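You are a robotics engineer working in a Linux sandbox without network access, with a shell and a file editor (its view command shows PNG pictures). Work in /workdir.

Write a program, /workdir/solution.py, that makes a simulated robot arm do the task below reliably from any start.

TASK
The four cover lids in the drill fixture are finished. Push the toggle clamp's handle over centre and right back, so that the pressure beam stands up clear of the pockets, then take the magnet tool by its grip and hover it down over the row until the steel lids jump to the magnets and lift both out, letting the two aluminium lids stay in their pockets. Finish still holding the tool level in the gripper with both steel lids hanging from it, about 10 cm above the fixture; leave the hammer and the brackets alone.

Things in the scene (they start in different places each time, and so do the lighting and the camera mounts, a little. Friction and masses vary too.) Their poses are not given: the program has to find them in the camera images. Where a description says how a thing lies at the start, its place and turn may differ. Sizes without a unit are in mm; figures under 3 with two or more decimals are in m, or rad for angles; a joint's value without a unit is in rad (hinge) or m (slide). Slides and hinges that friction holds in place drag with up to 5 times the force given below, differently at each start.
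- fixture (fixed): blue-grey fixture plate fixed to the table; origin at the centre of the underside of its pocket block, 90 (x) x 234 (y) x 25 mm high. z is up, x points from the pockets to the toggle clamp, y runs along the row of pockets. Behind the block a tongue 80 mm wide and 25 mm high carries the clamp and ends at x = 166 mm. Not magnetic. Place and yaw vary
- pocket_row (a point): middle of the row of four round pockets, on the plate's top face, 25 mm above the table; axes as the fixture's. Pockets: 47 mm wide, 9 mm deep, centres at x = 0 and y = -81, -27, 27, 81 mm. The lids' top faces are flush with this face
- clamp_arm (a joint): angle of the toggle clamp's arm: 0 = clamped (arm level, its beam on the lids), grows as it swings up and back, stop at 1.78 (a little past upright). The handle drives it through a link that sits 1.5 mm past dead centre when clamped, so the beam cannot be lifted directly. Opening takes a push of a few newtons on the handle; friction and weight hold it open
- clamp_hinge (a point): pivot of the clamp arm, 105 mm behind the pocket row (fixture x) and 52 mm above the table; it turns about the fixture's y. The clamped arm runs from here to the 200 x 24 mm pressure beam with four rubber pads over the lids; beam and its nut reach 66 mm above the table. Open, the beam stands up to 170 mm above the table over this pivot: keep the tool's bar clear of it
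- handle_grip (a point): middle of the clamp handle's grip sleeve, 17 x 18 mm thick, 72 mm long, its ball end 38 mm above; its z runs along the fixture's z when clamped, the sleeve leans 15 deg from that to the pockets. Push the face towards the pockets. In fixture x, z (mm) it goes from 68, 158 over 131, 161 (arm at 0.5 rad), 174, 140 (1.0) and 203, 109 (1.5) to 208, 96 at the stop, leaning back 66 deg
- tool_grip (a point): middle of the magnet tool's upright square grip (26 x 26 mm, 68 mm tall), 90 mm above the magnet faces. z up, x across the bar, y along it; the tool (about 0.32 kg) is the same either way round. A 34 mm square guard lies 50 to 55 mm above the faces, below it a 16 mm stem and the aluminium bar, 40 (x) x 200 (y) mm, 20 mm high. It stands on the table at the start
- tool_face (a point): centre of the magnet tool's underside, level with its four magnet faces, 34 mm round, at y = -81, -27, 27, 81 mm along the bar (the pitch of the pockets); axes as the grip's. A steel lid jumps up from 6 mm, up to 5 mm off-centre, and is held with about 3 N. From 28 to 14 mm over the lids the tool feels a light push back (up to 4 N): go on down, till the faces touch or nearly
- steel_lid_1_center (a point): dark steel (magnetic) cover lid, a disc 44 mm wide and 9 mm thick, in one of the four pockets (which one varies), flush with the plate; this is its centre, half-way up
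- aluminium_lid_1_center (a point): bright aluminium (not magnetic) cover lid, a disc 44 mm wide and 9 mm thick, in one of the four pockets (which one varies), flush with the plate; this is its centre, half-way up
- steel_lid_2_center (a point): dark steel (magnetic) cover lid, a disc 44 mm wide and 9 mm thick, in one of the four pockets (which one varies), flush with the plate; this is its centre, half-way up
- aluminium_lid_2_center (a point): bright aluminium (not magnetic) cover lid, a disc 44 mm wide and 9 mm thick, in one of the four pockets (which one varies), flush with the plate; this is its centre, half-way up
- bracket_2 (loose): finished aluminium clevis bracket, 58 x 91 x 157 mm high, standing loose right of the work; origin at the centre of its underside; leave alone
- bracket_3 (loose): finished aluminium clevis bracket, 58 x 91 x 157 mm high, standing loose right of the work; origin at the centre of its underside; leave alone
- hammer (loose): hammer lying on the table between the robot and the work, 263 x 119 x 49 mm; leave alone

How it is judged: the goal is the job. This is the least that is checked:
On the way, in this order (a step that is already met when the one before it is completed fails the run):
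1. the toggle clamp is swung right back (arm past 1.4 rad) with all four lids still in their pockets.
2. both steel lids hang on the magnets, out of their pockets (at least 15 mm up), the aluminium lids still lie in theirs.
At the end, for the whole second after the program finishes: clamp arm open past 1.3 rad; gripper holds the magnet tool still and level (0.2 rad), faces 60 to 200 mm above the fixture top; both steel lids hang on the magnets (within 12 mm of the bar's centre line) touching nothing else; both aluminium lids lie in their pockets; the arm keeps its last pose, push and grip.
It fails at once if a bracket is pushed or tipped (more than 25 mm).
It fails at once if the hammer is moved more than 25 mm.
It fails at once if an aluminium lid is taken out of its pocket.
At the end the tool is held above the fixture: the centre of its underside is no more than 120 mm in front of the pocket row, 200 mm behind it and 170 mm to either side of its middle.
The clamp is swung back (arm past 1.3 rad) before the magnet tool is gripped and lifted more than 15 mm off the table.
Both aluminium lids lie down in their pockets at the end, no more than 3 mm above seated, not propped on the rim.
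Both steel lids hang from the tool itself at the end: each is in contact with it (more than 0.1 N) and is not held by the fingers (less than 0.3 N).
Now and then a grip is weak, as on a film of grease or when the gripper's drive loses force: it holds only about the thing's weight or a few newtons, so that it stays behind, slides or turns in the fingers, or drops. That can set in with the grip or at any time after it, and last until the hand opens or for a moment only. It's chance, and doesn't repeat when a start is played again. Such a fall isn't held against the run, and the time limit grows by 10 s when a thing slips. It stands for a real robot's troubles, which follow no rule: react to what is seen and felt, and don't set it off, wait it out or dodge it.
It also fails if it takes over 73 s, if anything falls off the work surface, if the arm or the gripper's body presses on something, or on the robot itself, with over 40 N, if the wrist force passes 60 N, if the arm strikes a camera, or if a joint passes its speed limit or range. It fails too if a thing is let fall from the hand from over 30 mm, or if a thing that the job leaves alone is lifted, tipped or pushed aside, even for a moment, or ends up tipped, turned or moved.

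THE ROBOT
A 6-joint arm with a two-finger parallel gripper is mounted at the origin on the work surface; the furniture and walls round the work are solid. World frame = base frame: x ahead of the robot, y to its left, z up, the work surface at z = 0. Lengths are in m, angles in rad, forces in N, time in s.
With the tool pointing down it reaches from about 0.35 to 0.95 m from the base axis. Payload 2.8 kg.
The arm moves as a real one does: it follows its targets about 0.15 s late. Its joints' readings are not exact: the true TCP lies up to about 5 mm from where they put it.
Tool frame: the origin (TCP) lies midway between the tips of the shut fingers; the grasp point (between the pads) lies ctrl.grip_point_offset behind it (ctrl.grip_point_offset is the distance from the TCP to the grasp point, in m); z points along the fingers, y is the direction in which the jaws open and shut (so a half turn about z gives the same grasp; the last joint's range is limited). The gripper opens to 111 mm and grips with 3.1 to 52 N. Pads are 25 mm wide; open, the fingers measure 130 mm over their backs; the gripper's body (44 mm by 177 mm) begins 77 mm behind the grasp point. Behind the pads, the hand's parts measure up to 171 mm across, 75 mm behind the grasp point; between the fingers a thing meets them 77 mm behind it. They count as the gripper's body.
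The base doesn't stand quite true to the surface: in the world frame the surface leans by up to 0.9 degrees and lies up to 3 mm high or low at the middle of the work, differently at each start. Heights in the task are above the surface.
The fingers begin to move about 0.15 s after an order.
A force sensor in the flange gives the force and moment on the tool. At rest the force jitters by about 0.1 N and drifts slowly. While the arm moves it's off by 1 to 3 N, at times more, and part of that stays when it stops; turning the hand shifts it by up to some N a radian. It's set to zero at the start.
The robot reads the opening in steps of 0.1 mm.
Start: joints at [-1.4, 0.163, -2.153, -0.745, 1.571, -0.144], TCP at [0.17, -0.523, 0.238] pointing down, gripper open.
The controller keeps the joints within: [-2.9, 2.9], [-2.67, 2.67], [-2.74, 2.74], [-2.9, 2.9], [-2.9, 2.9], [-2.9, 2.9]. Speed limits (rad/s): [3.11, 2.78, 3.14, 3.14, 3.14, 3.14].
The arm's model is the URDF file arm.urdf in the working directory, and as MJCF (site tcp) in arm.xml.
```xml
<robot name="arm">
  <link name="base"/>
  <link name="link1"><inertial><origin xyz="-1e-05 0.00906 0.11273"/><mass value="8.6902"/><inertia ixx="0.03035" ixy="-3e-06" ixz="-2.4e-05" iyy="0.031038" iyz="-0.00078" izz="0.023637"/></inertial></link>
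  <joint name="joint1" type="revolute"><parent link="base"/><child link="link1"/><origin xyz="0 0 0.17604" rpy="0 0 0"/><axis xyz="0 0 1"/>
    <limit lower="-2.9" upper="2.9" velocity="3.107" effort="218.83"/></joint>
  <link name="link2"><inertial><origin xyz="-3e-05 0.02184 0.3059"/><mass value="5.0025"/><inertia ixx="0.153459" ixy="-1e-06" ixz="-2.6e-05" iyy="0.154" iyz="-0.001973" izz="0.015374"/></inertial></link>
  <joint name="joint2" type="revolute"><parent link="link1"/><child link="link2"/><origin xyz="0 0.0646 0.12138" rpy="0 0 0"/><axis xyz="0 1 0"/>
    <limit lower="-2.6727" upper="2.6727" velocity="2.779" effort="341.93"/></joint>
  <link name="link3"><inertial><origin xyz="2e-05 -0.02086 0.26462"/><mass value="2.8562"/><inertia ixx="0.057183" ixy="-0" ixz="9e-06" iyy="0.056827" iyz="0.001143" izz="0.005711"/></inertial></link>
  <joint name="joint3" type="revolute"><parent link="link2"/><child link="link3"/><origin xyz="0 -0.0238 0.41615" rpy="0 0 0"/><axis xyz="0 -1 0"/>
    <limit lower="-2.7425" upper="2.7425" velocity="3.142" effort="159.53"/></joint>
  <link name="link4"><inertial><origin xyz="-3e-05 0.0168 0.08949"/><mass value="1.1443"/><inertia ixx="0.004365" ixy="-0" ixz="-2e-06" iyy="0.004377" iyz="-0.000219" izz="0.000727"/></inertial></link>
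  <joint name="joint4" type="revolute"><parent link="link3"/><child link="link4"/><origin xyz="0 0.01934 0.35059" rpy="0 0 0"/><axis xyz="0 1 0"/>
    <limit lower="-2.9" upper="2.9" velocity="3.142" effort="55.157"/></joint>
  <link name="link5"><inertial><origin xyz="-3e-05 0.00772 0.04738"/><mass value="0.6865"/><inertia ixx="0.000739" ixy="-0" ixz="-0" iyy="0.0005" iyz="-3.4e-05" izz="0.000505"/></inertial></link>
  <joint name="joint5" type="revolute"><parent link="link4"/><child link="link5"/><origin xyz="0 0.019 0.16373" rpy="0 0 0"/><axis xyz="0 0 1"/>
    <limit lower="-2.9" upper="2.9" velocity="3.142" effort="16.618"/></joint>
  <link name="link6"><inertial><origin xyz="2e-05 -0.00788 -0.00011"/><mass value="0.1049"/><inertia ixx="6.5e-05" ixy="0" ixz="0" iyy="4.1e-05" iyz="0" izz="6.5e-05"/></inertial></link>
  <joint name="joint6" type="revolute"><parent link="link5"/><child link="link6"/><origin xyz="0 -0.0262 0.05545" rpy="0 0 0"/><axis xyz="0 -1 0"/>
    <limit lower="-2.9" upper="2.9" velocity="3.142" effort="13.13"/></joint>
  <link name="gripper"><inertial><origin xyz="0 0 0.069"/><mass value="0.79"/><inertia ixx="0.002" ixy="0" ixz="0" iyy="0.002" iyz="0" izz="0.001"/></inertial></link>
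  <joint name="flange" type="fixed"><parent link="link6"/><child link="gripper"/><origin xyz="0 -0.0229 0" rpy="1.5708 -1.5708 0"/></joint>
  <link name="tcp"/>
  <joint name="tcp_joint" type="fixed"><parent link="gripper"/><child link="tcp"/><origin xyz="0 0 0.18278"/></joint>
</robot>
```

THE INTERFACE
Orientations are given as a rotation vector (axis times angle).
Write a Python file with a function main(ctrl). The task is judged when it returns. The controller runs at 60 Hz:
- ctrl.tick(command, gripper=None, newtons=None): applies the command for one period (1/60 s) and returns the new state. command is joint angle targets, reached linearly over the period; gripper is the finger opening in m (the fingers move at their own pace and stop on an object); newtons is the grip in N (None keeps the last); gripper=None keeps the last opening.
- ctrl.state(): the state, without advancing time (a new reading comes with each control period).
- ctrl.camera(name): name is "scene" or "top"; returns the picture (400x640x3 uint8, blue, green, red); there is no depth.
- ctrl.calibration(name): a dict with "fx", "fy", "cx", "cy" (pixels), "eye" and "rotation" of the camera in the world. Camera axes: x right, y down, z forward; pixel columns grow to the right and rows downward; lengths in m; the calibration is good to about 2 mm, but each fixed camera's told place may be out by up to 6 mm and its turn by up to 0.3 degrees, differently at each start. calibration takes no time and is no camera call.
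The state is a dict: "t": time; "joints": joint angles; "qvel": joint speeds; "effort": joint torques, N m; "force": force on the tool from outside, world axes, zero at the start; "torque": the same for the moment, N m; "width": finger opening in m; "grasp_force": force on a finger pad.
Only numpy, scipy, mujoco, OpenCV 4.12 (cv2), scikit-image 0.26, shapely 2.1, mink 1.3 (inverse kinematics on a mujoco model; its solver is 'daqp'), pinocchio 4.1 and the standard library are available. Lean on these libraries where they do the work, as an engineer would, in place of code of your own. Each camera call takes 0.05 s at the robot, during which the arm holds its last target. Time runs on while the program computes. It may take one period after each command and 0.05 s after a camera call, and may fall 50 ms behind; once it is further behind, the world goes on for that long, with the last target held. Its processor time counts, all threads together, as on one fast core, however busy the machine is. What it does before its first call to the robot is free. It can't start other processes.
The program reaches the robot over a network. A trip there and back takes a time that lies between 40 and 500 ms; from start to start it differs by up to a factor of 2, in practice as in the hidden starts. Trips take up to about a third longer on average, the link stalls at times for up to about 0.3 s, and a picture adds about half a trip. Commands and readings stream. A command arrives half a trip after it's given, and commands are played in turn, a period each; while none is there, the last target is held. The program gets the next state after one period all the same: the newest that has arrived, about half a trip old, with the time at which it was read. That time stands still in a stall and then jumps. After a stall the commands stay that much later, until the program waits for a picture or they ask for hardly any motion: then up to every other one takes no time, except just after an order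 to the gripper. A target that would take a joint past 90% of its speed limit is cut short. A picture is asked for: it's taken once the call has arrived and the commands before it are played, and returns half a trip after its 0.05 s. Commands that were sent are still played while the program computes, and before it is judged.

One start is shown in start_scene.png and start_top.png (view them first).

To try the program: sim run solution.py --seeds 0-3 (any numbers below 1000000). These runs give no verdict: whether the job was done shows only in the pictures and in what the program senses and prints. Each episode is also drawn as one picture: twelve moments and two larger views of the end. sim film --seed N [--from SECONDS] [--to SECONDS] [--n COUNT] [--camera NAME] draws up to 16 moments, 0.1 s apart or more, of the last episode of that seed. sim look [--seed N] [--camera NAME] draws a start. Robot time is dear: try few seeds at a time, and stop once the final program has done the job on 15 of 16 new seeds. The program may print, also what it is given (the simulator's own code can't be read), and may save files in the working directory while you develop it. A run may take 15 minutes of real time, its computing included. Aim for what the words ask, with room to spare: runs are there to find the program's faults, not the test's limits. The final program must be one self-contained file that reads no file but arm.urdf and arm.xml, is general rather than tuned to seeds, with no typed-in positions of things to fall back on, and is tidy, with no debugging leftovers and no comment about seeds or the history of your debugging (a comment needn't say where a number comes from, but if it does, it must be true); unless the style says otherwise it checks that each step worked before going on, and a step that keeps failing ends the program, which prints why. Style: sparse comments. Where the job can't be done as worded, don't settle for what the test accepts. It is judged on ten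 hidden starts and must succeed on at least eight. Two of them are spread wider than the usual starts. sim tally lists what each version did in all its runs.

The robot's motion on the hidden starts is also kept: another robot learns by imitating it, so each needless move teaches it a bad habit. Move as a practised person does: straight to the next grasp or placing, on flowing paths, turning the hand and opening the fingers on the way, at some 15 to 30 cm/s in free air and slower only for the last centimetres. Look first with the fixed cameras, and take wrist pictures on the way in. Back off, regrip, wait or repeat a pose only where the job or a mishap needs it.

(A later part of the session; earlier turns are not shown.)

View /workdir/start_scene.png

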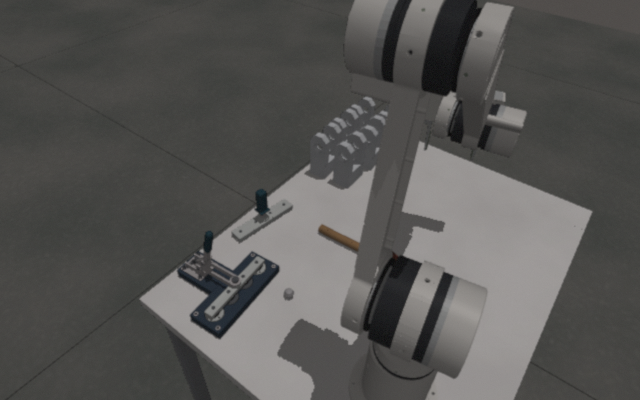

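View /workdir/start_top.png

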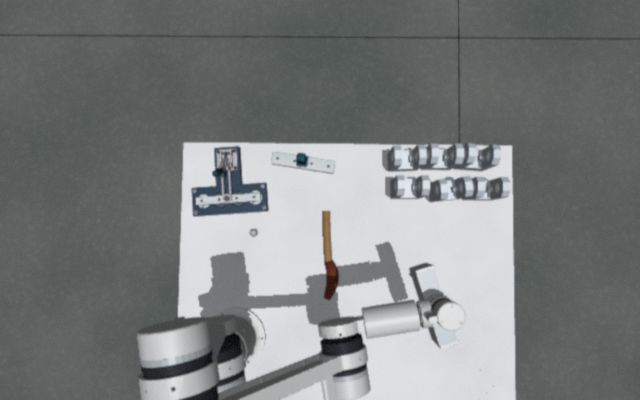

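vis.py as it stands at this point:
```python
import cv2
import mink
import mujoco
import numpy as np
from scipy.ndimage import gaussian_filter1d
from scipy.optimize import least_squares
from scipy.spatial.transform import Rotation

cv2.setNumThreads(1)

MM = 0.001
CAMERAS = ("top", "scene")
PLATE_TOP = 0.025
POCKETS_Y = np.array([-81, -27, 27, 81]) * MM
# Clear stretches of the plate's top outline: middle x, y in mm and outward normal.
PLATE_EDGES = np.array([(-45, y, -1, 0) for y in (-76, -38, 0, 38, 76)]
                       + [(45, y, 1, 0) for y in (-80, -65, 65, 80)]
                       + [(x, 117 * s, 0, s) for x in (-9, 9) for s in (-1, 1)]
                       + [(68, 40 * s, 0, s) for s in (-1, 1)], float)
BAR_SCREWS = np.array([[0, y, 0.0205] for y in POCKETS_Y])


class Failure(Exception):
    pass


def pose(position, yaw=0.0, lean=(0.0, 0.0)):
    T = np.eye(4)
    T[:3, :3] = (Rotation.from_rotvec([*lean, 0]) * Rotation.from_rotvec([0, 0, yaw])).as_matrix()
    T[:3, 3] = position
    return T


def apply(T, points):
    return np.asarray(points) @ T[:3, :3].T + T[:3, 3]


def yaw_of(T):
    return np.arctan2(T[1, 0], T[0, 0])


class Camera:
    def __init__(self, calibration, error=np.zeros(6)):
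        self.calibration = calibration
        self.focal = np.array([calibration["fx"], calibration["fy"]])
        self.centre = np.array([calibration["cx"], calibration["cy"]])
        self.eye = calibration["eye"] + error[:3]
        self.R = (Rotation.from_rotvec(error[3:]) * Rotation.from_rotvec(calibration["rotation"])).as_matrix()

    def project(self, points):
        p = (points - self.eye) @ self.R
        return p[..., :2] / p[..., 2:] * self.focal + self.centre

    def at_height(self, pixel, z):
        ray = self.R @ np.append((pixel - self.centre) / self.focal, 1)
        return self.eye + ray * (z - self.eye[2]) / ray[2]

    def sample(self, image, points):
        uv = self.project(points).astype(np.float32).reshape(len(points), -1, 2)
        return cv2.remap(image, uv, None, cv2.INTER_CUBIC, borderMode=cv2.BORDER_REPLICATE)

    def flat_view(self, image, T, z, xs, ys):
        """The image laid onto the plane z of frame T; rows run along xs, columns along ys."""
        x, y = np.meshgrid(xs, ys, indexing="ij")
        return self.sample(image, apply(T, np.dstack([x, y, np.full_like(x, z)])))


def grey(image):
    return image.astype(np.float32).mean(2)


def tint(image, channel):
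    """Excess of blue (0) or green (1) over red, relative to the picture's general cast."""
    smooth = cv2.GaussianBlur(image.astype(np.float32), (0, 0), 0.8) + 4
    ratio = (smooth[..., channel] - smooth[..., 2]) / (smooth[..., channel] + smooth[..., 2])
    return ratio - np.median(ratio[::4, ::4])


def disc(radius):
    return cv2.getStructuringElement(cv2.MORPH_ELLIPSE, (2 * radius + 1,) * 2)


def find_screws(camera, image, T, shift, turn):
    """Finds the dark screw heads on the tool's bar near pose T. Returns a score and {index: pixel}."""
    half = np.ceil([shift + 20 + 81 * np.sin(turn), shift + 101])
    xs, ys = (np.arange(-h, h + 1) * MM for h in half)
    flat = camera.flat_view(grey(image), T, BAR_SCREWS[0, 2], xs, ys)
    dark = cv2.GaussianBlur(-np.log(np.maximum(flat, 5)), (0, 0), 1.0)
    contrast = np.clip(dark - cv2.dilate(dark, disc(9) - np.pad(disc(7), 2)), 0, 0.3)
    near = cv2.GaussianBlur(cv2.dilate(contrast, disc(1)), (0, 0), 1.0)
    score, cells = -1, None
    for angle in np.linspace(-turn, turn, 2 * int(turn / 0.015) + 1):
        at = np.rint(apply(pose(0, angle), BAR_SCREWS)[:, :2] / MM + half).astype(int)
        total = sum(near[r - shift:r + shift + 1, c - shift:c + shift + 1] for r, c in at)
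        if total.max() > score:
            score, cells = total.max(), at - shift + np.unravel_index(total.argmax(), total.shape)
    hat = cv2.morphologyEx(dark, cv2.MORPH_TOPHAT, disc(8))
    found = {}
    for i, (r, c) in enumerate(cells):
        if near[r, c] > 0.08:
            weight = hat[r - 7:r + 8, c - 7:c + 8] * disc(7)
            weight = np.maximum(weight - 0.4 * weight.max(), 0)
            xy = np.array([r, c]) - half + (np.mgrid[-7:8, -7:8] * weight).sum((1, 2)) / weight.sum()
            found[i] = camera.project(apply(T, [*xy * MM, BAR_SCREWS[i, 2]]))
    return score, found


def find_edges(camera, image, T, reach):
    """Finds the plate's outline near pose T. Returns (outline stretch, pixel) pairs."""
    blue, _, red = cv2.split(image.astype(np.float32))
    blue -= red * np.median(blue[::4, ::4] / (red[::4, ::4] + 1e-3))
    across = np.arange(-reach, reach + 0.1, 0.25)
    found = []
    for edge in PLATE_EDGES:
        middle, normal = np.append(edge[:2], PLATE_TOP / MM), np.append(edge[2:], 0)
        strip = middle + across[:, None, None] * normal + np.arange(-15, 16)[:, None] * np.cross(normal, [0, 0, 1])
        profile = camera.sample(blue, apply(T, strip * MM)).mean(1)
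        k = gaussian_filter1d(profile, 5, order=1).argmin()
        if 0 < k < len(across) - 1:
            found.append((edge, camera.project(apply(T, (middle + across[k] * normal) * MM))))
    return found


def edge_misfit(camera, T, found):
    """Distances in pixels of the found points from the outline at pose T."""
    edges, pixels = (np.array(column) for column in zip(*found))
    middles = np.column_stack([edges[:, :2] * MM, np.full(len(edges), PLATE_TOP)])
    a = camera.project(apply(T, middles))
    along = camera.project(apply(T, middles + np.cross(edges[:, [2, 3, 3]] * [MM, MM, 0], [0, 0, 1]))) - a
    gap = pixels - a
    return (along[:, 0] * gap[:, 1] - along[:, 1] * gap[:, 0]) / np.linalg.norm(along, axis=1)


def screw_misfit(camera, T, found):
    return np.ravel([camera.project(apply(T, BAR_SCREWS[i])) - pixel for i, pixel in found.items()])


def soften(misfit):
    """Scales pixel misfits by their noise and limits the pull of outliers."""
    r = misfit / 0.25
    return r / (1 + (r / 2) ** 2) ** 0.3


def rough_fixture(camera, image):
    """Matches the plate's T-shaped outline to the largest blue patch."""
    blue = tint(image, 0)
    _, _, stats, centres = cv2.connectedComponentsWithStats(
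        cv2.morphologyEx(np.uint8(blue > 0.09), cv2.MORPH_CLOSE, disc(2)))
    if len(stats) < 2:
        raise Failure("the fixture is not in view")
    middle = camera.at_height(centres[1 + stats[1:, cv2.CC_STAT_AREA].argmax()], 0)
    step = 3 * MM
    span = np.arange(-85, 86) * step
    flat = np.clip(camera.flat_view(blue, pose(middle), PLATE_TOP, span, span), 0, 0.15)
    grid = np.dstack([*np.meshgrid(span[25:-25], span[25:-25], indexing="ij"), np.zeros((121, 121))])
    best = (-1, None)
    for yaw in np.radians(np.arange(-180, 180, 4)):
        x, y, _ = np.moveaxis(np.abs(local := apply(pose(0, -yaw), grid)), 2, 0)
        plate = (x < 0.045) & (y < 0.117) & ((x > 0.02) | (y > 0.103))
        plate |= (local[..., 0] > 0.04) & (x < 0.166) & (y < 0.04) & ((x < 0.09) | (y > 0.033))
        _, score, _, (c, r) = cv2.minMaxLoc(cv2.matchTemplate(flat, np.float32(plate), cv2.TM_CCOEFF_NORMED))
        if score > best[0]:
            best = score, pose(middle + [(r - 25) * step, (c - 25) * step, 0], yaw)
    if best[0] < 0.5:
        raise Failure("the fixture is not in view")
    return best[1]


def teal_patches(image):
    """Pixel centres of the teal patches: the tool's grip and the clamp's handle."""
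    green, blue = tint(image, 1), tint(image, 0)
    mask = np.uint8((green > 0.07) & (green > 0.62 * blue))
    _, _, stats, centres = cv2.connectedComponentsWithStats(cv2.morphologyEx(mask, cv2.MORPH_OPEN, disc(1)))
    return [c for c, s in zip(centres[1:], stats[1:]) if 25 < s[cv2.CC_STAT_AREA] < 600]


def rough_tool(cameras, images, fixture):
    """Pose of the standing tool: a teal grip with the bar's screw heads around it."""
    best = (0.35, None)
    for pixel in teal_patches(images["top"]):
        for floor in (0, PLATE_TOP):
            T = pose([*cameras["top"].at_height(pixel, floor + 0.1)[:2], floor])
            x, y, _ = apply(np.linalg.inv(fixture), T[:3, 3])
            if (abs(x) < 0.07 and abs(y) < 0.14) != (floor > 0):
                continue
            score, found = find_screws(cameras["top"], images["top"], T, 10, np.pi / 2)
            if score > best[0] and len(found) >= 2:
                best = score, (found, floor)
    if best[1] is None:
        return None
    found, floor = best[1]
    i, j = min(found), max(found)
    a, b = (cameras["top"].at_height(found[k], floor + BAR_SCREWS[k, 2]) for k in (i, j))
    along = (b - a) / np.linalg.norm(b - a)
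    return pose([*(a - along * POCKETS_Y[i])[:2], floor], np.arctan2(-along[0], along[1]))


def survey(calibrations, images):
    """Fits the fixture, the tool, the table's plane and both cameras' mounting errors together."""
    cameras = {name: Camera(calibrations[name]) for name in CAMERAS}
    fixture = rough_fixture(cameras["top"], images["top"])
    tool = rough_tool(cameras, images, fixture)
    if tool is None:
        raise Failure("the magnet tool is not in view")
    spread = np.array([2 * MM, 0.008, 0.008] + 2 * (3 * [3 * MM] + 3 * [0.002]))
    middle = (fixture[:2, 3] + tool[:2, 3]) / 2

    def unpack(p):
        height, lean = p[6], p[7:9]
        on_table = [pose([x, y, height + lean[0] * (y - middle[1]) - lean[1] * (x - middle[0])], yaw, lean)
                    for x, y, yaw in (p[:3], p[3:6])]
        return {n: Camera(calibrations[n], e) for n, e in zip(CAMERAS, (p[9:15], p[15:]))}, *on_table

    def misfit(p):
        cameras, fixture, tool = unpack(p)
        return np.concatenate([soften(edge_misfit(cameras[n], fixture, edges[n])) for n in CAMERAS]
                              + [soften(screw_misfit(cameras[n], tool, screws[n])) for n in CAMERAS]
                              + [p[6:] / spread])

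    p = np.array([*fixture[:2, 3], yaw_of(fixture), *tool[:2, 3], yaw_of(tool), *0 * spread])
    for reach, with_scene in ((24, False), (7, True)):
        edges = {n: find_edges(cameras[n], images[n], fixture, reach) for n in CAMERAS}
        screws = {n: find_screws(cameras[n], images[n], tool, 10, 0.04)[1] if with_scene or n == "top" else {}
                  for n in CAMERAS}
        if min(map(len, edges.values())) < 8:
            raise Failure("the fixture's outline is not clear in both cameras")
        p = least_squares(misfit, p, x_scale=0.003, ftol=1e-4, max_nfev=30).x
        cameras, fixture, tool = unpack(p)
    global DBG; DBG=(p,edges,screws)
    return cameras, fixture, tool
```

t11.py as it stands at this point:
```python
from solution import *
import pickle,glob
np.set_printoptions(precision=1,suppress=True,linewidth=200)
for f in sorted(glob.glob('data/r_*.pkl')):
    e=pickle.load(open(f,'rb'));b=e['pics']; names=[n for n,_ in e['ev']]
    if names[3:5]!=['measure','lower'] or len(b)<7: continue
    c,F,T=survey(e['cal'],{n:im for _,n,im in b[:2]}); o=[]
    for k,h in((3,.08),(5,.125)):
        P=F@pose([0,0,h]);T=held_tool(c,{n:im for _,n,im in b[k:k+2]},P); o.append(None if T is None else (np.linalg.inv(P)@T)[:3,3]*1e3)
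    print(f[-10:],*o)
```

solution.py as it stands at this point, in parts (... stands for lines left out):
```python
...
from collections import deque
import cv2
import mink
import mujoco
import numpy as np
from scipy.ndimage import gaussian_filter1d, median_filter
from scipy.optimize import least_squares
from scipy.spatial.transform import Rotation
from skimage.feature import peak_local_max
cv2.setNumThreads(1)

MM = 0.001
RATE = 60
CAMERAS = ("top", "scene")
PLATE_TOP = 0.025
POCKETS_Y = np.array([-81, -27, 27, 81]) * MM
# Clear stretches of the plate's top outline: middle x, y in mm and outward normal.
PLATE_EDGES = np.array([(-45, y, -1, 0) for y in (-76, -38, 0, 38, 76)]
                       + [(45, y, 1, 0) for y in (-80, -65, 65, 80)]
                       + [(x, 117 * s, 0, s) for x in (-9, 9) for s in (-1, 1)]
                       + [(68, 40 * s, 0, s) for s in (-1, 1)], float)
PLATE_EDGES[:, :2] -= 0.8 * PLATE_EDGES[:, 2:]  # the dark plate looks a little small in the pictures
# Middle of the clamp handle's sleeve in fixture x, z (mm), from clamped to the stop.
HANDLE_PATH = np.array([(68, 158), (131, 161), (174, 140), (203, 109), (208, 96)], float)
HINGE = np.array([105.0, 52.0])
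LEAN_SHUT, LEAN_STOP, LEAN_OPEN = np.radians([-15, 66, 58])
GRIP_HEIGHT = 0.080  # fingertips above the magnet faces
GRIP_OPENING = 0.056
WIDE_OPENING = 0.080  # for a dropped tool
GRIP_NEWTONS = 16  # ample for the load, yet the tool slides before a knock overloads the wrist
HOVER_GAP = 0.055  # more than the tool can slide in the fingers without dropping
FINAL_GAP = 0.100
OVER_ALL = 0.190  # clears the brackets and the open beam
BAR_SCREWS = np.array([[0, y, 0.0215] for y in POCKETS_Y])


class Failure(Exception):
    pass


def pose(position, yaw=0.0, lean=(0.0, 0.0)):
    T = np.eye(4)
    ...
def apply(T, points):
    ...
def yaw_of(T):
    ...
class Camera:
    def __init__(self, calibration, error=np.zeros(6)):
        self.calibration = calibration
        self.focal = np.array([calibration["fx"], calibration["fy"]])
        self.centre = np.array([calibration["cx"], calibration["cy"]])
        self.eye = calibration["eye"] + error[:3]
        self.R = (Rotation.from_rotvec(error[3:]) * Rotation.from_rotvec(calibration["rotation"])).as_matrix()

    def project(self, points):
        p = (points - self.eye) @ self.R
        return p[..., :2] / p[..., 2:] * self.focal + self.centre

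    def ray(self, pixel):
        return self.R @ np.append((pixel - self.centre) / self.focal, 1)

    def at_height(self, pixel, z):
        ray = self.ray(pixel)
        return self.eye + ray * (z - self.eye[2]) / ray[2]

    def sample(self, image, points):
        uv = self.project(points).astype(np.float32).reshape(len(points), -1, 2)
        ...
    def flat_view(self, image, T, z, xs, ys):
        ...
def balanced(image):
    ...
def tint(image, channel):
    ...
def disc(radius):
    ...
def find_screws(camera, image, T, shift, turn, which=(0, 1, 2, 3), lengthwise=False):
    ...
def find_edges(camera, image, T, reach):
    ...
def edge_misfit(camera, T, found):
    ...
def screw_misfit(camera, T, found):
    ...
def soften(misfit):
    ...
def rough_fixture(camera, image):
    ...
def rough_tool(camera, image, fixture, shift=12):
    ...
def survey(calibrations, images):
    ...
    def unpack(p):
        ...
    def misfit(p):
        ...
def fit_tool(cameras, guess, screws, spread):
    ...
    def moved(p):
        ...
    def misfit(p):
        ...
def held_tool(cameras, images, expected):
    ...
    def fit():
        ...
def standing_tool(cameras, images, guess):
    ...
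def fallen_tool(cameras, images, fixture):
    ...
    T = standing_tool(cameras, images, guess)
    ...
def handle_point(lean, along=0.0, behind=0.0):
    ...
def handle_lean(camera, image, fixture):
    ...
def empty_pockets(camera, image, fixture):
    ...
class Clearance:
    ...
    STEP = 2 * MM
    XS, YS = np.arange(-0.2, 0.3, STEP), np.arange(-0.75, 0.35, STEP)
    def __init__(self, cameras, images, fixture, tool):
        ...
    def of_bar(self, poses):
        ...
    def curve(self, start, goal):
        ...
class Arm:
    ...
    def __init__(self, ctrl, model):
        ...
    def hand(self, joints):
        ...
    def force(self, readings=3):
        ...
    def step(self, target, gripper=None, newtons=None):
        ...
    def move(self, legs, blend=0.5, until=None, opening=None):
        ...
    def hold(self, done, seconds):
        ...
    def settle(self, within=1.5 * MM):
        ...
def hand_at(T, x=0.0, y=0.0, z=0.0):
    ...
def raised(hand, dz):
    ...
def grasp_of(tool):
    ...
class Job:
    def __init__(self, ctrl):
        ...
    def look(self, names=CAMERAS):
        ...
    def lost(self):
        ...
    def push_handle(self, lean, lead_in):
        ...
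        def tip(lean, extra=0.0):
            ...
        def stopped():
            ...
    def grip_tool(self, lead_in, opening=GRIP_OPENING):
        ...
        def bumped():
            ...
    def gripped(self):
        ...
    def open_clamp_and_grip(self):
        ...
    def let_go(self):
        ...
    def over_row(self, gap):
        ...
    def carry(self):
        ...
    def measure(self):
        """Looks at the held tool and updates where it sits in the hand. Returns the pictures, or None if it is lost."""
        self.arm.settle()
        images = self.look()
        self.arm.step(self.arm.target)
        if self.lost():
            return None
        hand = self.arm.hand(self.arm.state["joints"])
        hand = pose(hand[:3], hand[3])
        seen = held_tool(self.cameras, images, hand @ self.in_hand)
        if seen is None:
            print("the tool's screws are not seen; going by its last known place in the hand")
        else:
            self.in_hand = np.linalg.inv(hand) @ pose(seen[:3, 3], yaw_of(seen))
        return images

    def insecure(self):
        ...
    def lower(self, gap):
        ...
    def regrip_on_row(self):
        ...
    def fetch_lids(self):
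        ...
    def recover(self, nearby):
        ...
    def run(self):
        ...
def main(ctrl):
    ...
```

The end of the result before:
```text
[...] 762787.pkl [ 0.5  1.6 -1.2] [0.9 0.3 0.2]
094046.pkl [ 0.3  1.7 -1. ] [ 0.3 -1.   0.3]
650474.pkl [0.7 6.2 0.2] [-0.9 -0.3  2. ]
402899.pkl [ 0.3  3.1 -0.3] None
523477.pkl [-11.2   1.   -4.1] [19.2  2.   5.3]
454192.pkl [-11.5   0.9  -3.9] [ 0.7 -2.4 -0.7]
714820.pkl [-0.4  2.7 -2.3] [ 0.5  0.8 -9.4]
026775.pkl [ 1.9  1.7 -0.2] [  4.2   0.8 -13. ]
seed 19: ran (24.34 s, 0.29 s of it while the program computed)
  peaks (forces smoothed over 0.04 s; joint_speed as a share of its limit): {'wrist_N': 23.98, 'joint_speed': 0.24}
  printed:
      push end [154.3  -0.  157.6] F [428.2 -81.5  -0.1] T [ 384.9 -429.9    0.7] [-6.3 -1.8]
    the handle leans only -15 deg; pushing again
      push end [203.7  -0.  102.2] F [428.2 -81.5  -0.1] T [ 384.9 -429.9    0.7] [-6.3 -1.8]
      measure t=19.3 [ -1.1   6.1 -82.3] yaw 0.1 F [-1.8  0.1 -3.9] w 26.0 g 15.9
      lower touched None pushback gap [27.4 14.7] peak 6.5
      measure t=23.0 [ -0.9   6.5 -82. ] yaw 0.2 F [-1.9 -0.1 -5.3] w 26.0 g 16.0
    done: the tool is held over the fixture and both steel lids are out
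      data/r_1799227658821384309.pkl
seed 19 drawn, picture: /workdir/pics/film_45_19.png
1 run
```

```bash
cd /workdir; python - <<'E'
s=open('solution.py').read()
def rep(a,b):
    global s
    assert s.count(a)==1,a
    s=s.replace(a,b)
rep("        self.calibration = calibration\n","")
rep('''    def ray(self, pixel):
        return self.R @ np.append((pixel - self.centre) / self.focal, 1)

''','')
rep("ray = self.ray(pixel)","ray = self.R @ np.append((pixel - self.centre) / self.focal, 1)")
rep("BAR_SCREWS = np.array([[0, y, 0.0215] for y in POCKETS_Y])\n","")
rep("# Clear stretches","BAR_SCREWS = np.array([[0, y, 0.0215] for y in POCKETS_Y])\n# Clear stretches")
rep('Looks at the held tool and updates where it sits in the hand. Returns the pictures, or None if it is lost.','Updates where the tool sits in the hand. Returns the pictures, or None if the tool is lost.')
open('solution.py','w').write(s)
E
sim run solution.py --seeds 100-107; sim run solution.py --seeds 108-115
```

```text
seed 100: ran (21.01 s, 0.23 s of it while the program computed)
  peaks (forces smoothed over 0.04 s; joint_speed as a share of its limit): {'wrist_N': 28.46, 'joint_speed': 0.25}
  printed:
    the tool is not in the hand; fetching it again
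    done: the tool is held over the fixture and both steel lids are out
seed 101: ran (17.62 s, 0.27 s of it while the program computed)
  peaks (forces smoothed over 0.04 s; joint_speed as a share of its limit): {'wrist_N': 23.34, 'joint_speed': 0.26}
  printed:
    done: the tool is held over the fixture and both steel lids are out
seed 102: ran (17.34 s, 0.19 s of it while the program computed)
  peaks (forces smoothed over 0.04 s; joint_speed as a share of its limit): {'wrist_N': 22.38, 'joint_speed': 0.23}
  printed:
    done: the tool is held over the fixture and both steel lids are out
seed 103: ran (17.99 s, 0.22 s of it while the program computed)
  peaks (forces smoothed over 0.04 s; joint_speed as a share of its limit): {'wrist_N': 26.6, 'joint_speed': 0.25}
  printed:
    done: the tool is held over the fixture and both steel lids are out
seed 104: ran (18.8 s, 0.28 s of it while the program computed)
  peaks (forces smoothed over 0.04 s; joint_speed as a share of its limit): {'wrist_N': 18.61, 'joint_speed': 0.27}
  printed:
    done: the tool is held over the fixture and both steel lids are out
seed 105: ran (18.8 s, 0.2 s of it while the program computed)
  peaks (forces smoothed over 0.04 s; joint_speed as a share of its limit): {'wrist_N': 19.8, 'joint_speed': 0.28}
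  printed:
    done: the tool is held over the fixture and both steel lids are out
seed 106: ran (17.9 s, 0.21 s of it while the program computed)
  peaks (forces smoothed over 0.04 s; joint_speed as a share of its limit): {'wrist_N': 27.61, 'joint_speed': 0.25}
  printed:
    done: the tool is held over the fixture and both steel lids are out
seed 107: ran (17.2 s, 0.28 s of it while the program computed)
  peaks (forces smoothed over 0.04 s; joint_speed as a share of its limit): {'wrist_N': 26.56, 'joint_speed': 0.25}
  printed:
    done: the tool is held over the fixture and both steel lids are out
seed 100 drawn, picture: /workdir/pics/film_53_100.png
seed 101 drawn, picture: /workdir/pics/film_53_101.png
seed 102 drawn, picture: /workdir/pics/film_53_102.png
seed 103 drawn, picture: /workdir/pics/film_53_103.png
seed 104 drawn, picture: /workdir/pics/film_53_104.png
seed 105 drawn, picture: /workdir/pics/film_53_105.png
seed 106 drawn, picture: /workdir/pics/film_53_106.png
seed 107 drawn, picture: /workdir/pics/film_53_107.png
8 run
seed 108: ran (23.56 s, 0.28 s of it while the program computed)
  peaks (forces smoothed over 0.04 s; joint_speed as a share of its limit): {'wrist_N': 30.39, 'joint_speed': 0.24}
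  printed:
    the handle leans only 57 deg; pushing again
    the handle leans only 57 deg; pushing again
    the handle leans only 57 deg; pushing again
    stopped: the clamp does not stay open
seed 109: ran (16.92 s, 0.31 s of it while the program computed)
  peaks (forces smoothed over 0.04 s; joint_speed as a share of its limit): {'wrist_N': 19.09, 'joint_speed': 0.25}
  printed:
    done: the tool is held over the fixture and both steel lids are out
seed 110: ran (17.5 s, 0.24 s of it while the program computed)
  peaks (forces smoothed over 0.04 s; joint_speed as a share of its limit): {'wrist_N': 25.81, 'joint_speed': 0.26}
  printed:
    done: the tool is held over the fixture and both steel lids are out
seed 111: ran (17.78 s, 0.38 s of it while the program computed)
  peaks (forces smoothed over 0.04 s; joint_speed as a share of its limit): {'wrist_N': 21.49, 'joint_speed': 0.26}
  printed:
    done: the tool is held over the fixture and both steel lids are out
seed 112: ran (16.03 s, 0.17 s of it while the program computed)
  peaks (forces smoothed over 0.04 s; joint_speed as a share of its limit): {'wrist_N': 17.12, 'joint_speed': 0.25}
  printed:
    done: the tool is held over the fixture and both steel lids are out
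seed 113: ran (21.3 s, 0.27 s of it while the program computed)
  peaks (forces smoothed over 0.04 s; joint_speed as a share of its limit): {'wrist_N': 23.08, 'joint_speed': 0.26}
  printed:
    the tool is not in the hand; fetching it again
    done: the tool is held over the fixture and both steel lids are out
seed 114: ran (18.68 s, 0.22 s of it while the program computed)
  peaks (forces smoothed over 0.04 s; joint_speed as a share of its limit): {'wrist_N': 15.26, 'joint_speed': 0.27}
  printed:
    done: the tool is held over the fixture and both steel lids are out
seed 115: ran (21.71 s, 0.25 s of it while the program computed)
  peaks (forces smoothed over 0.04 s; joint_speed as a share of its limit): {'wrist_N': 20.61, 'joint_speed': 0.24}
  printed:
    the tool is not in the hand; fetching it again
    done: the tool is held over the fixture and both steel lids are out
seed 108 drawn, picture: /workdir/pics/film_61_108.png
seed 109 drawn, picture: /workdir/pics/film_61_109.png
seed 110 drawn, picture: /workdir/pics/film_61_110.png
seed 111 drawn, picture: /workdir/pics/film_61_111.png
seed 112 drawn, picture: /workdir/pics/film_61_112.png
seed 113 drawn, picture: /workdir/pics/film_61_113.png
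seed 114 drawn, picture: /workdir/pics/film_61_114.png
seed 115 drawn, picture: /workdir/pics/film_61_115.png
8 run
```

```bash
cd /workdir; cat solution.py wrap.py - > run.py <<'E'
LEAN_OPEN=-1
def _stop(self): raise Failure("test end")
Job.fetch_lids=_stop
E
sim run run.py --seeds 108; python -c "
import cv2,numpy as np,glob
f=sorted(glob.glob('pics/film_53_*')+glob.glob('pics/film_61_*'))
I=[cv2.resize(cv2.imread(k)[850:1110,690:1010],None,fx=1.4,fy=1.4) for k in f]
cv2.imwrite('a.png',np.vstack([np.hstack(I[i:i+4]) for i in range(0,16,4)]))"
cat > t12.py <<'E'
from solution import *
import pickle,glob
np.set_printoptions(precision=0,suppress=True,linewidth=200)
V=[];seen=set()
for f in sorted(glob.glob('data/r_*.pkl'))[::-1]:
    e=pickle.load(open(f,'rb'));b=e['pics']; k=tuple(e['cal']['top']['eye'])
    if len(b)<3 or k in seen: continue
    seen.add(k)
    c,F,T=survey(e['cal'],{n:im for _,n,im in b[:2]}); im=b[2][2]; cam=c['scene']
    xs,zs=np.meshgrid(np.arange(140,280,.5),np.arange(170,50,-.5)); P=apply(F,np.dstack([xs,0*xs,zs])*MM)
    v=np.hstack([cam.sample(im,P)*2.,np.dstack([cam.sample(tint(im,0),P)*800+60]*3)]).astype(np.float32)
    for s in(-36,0,38):
        for l in(66,58):
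            x,z=handle_point(np.radians(l),s)
            for o in(0,280): cv2.circle(v,(int((x-140)*2+o),int((170-z)*2)),2,(0,0,255) if l==66 else (0,255,0),-1)
    cv2.putText(v,'%.0f'%np.degrees(handle_lean(cam,im,F)),(5,20),0,.7,(0,255,255),2);V.append(v)
cv2.imwrite('b.png',np.vstack([np.hstack(V[i:i+3]) for i in range(0,12,3)]))
E
python t12.py
```

View /workdir/a.png

View /workdir/b.png

```text
seed 108: ran (9.67 s, 0.3 s of it while the program computed)
  peaks (forces smoothed over 0.04 s; joint_speed as a share of its limit): {'wrist_N': 27.26, 'joint_speed': 0.24}
  printed:
      push end [201.4  -0.  107.5] F [ 427.2 -104.8   -1.4] T [ 436.5 -419.4    3.3] [  5.5 -26.4]
    stopped: test end
      data/r_1799227963446819274.pkl
seed 108 drawn, picture: /workdir/pics/film_62_108.png
1 run
[ WARN:0@3.608] global loadsave.cpp:1063 imwrite_ Unsupported depth image for selected encoder is fallbacked to CV_8U.
```

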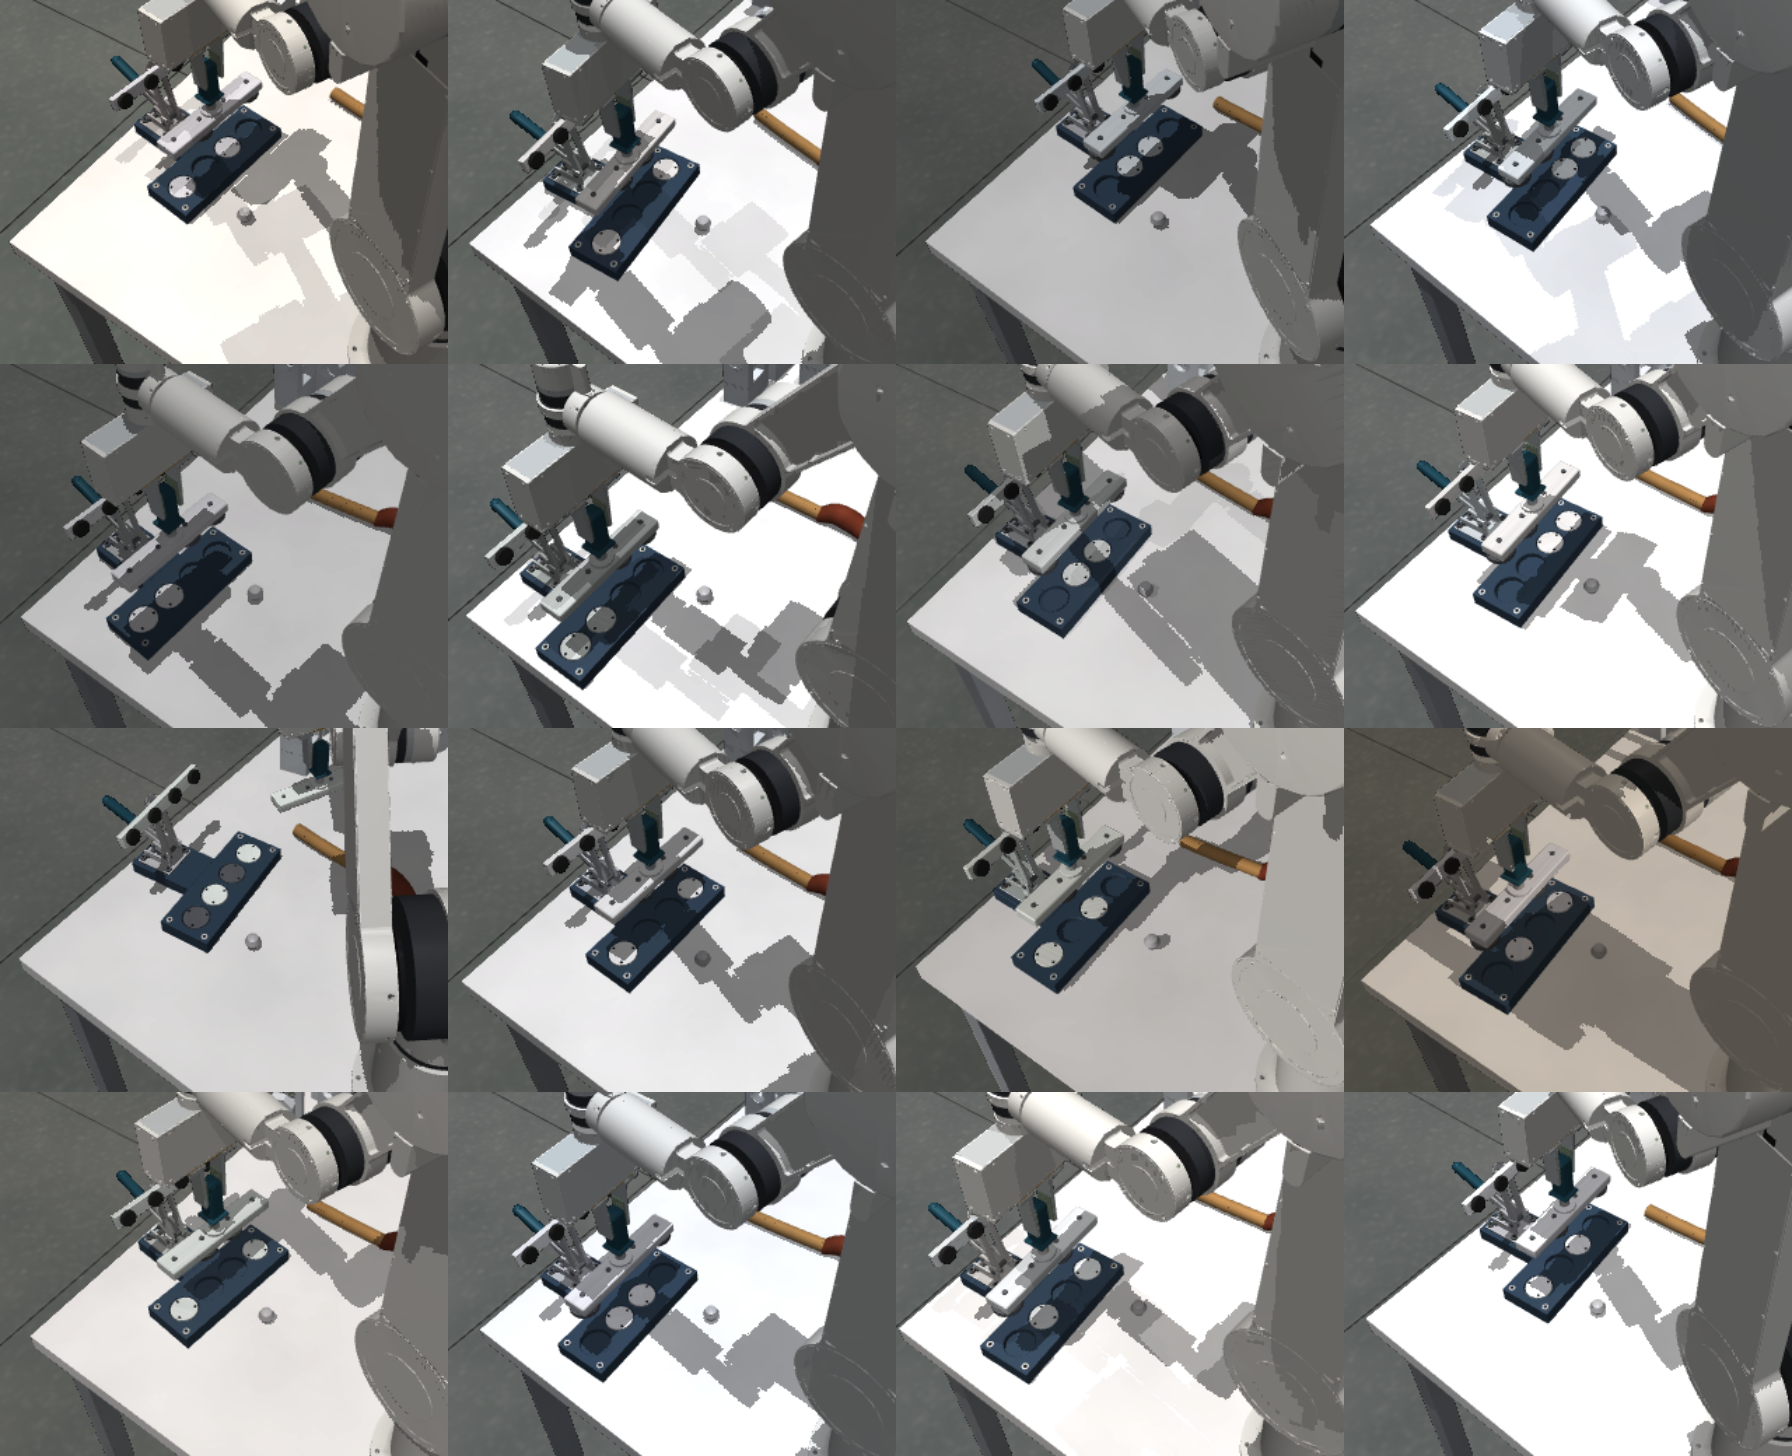

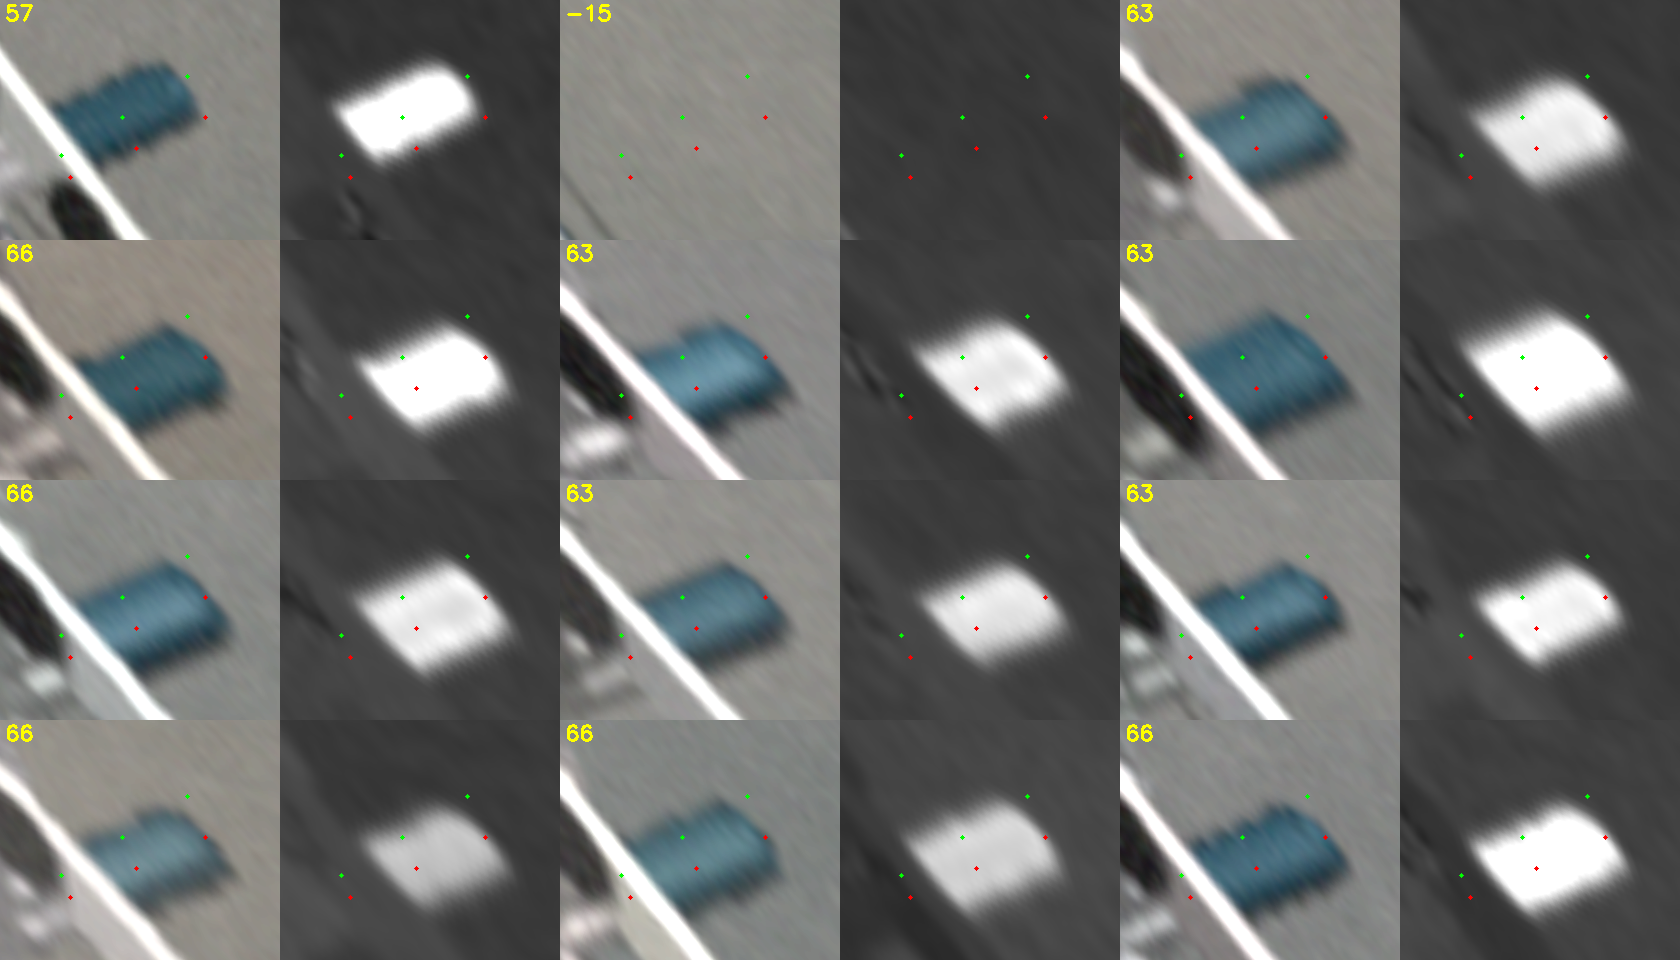

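```bash
cd /workdir; cat > t13.py <<'E'
from solution import *
import pickle,glob
np.set_printoptions(precision=1,suppress=True,linewidth=200)
e=pickle.load(open('data/r_1799227963446819274.pkl','rb'));b=e['pics'];im={n:i for _,n,i in b[:2]}
c,F,T=survey(e['cal'],im);V=[]
print(np.degrees(Rotation.from_matrix(F[:3,:3]).as_euler('ZXY')))
for n in CAMERAS:
    c0=Camera(e['cal'][n]); print(n,(c[n].eye-c0.eye)*1e3,Rotation.from_matrix(c[n].R@c0.R.T).as_rotvec()*1e3)
    print(edge_misfit(c[n],F,find_edges(c[n],im[n],F,7)),screw_misfit(c[n],T,find_screws(c[n],im[n],T,10,.04)[1]))
    v=c[n].flat_view(im[n],F,.025,np.arange(-70,190,.4)*MM,np.arange(-150,150,.4)*MM)*(1. if n=='top' else 1.7)
    cv2.polylines(v,[np.int32((np.array([(-117,-45),(117,-45),(117,45),(40,45),(40,166),(-40,166),(-40,45),(-117,45)])+[150,70])/.4)],True,(0,0,255)); V.append(v)
cv2.imwrite('a.png',np.hstack(V))
L=e['log'];i=e['ev'][1][1]
print(L[i-120:i+30:6][:,[1,2,3,11,12,13]]*[1e3,1e3,1e3,1,1,1])
E
python t13.py
```

View /workdir/a.png

```text
[ 5.5 -0.9  0.1]
top [-3.1  4.1  2.3] [ 2.7  1.8 -2. ]
[ 0.1 -0.1 -0.  -0.1 -0.2  0.  -0.1  0.   0.1 -0.6  0.  -0.4 -0.1 -0.2  0. ] [ 0.1  0.2  0.4  0.1  0.2 -0. ]
scene [ 3.1 -4.2 -4.7] [ 0.7 -0.1  2.2]
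[-0.2 -0.   0.1 -0.1  0.1  0.1  0.1 -0.3 -0.3 -1.5 -0.1  1.3 -0.1  1.6 -0.6] [-0.2 -0.2  0.1  0.1 -0.4  0.3 -0.8  0.4]
[[461.9 -98.8 171.5  -2.9  -1.2   1.1]
 [469.  -98.1 171.5  -3.1  -1.7   1. ]
 [477.  -97.4 171.6  -3.   -2.    0.3]
 [487.2 -96.4 171.9  -3.8  -2.1   2.4]
 [498.9 -95.2 172.3  -3.8  -2.6   0.8]
 [510.9 -94.1 172.8  -6.1  -2.9   3. ]
 [522.8 -92.9 172.8  -6.4  -1.6   3.3]
 [534.6 -91.8 171.7  -7.2  -1.2   2.2]
 [546.3 -90.7 169.5  -5.4  -1.6   3.9]
 [557.8 -89.6 166.2  -6.1  -0.3   4.1]
 [568.8 -88.6 161.8  -5.3  -1.3   4.5]
 [579.4 -87.6 156.3  -5.3  -1.4   3.8]
 [589.5 -86.8 149.9  -5.1  -0.4   4.5]
 [599.  -86.  142.7  -3.5  -1.9   4.8]
 [607.8 -85.2 134.6  -3.6  -2.    3.7]
 [615.7 -84.6 125.7  -2.9  -0.5   4. ]
 [622.  -84.1 116.6  -4.7   0.2   2.4]
 [625.6 -83.9 110.   -3.    0.3   3. ]
 [626.9 -83.8 107.4  -2.7  -0.5   1.6]
 [627.3 -83.8 106.5  -3.3  -0.4   1.6]
 [627.6 -83.7 105.8 -14.1   2.3  10.9]
 [627.6 -83.8 106.2 -21.    2.2  14. ]
 [627.7 -84.7 110.2 -23.2   2.5  15.4]
 [627.9 -87.3 122.5 -24.6   2.8  14.6]
 [628.4 -91.3 141.8 -23.9   2.7  11.7]]
[ WARN:0@0.688] global loadsave.cpp:1063 imwrite_ Unsupported depth image for selected encoder is fallbacked to CV_8U.
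```

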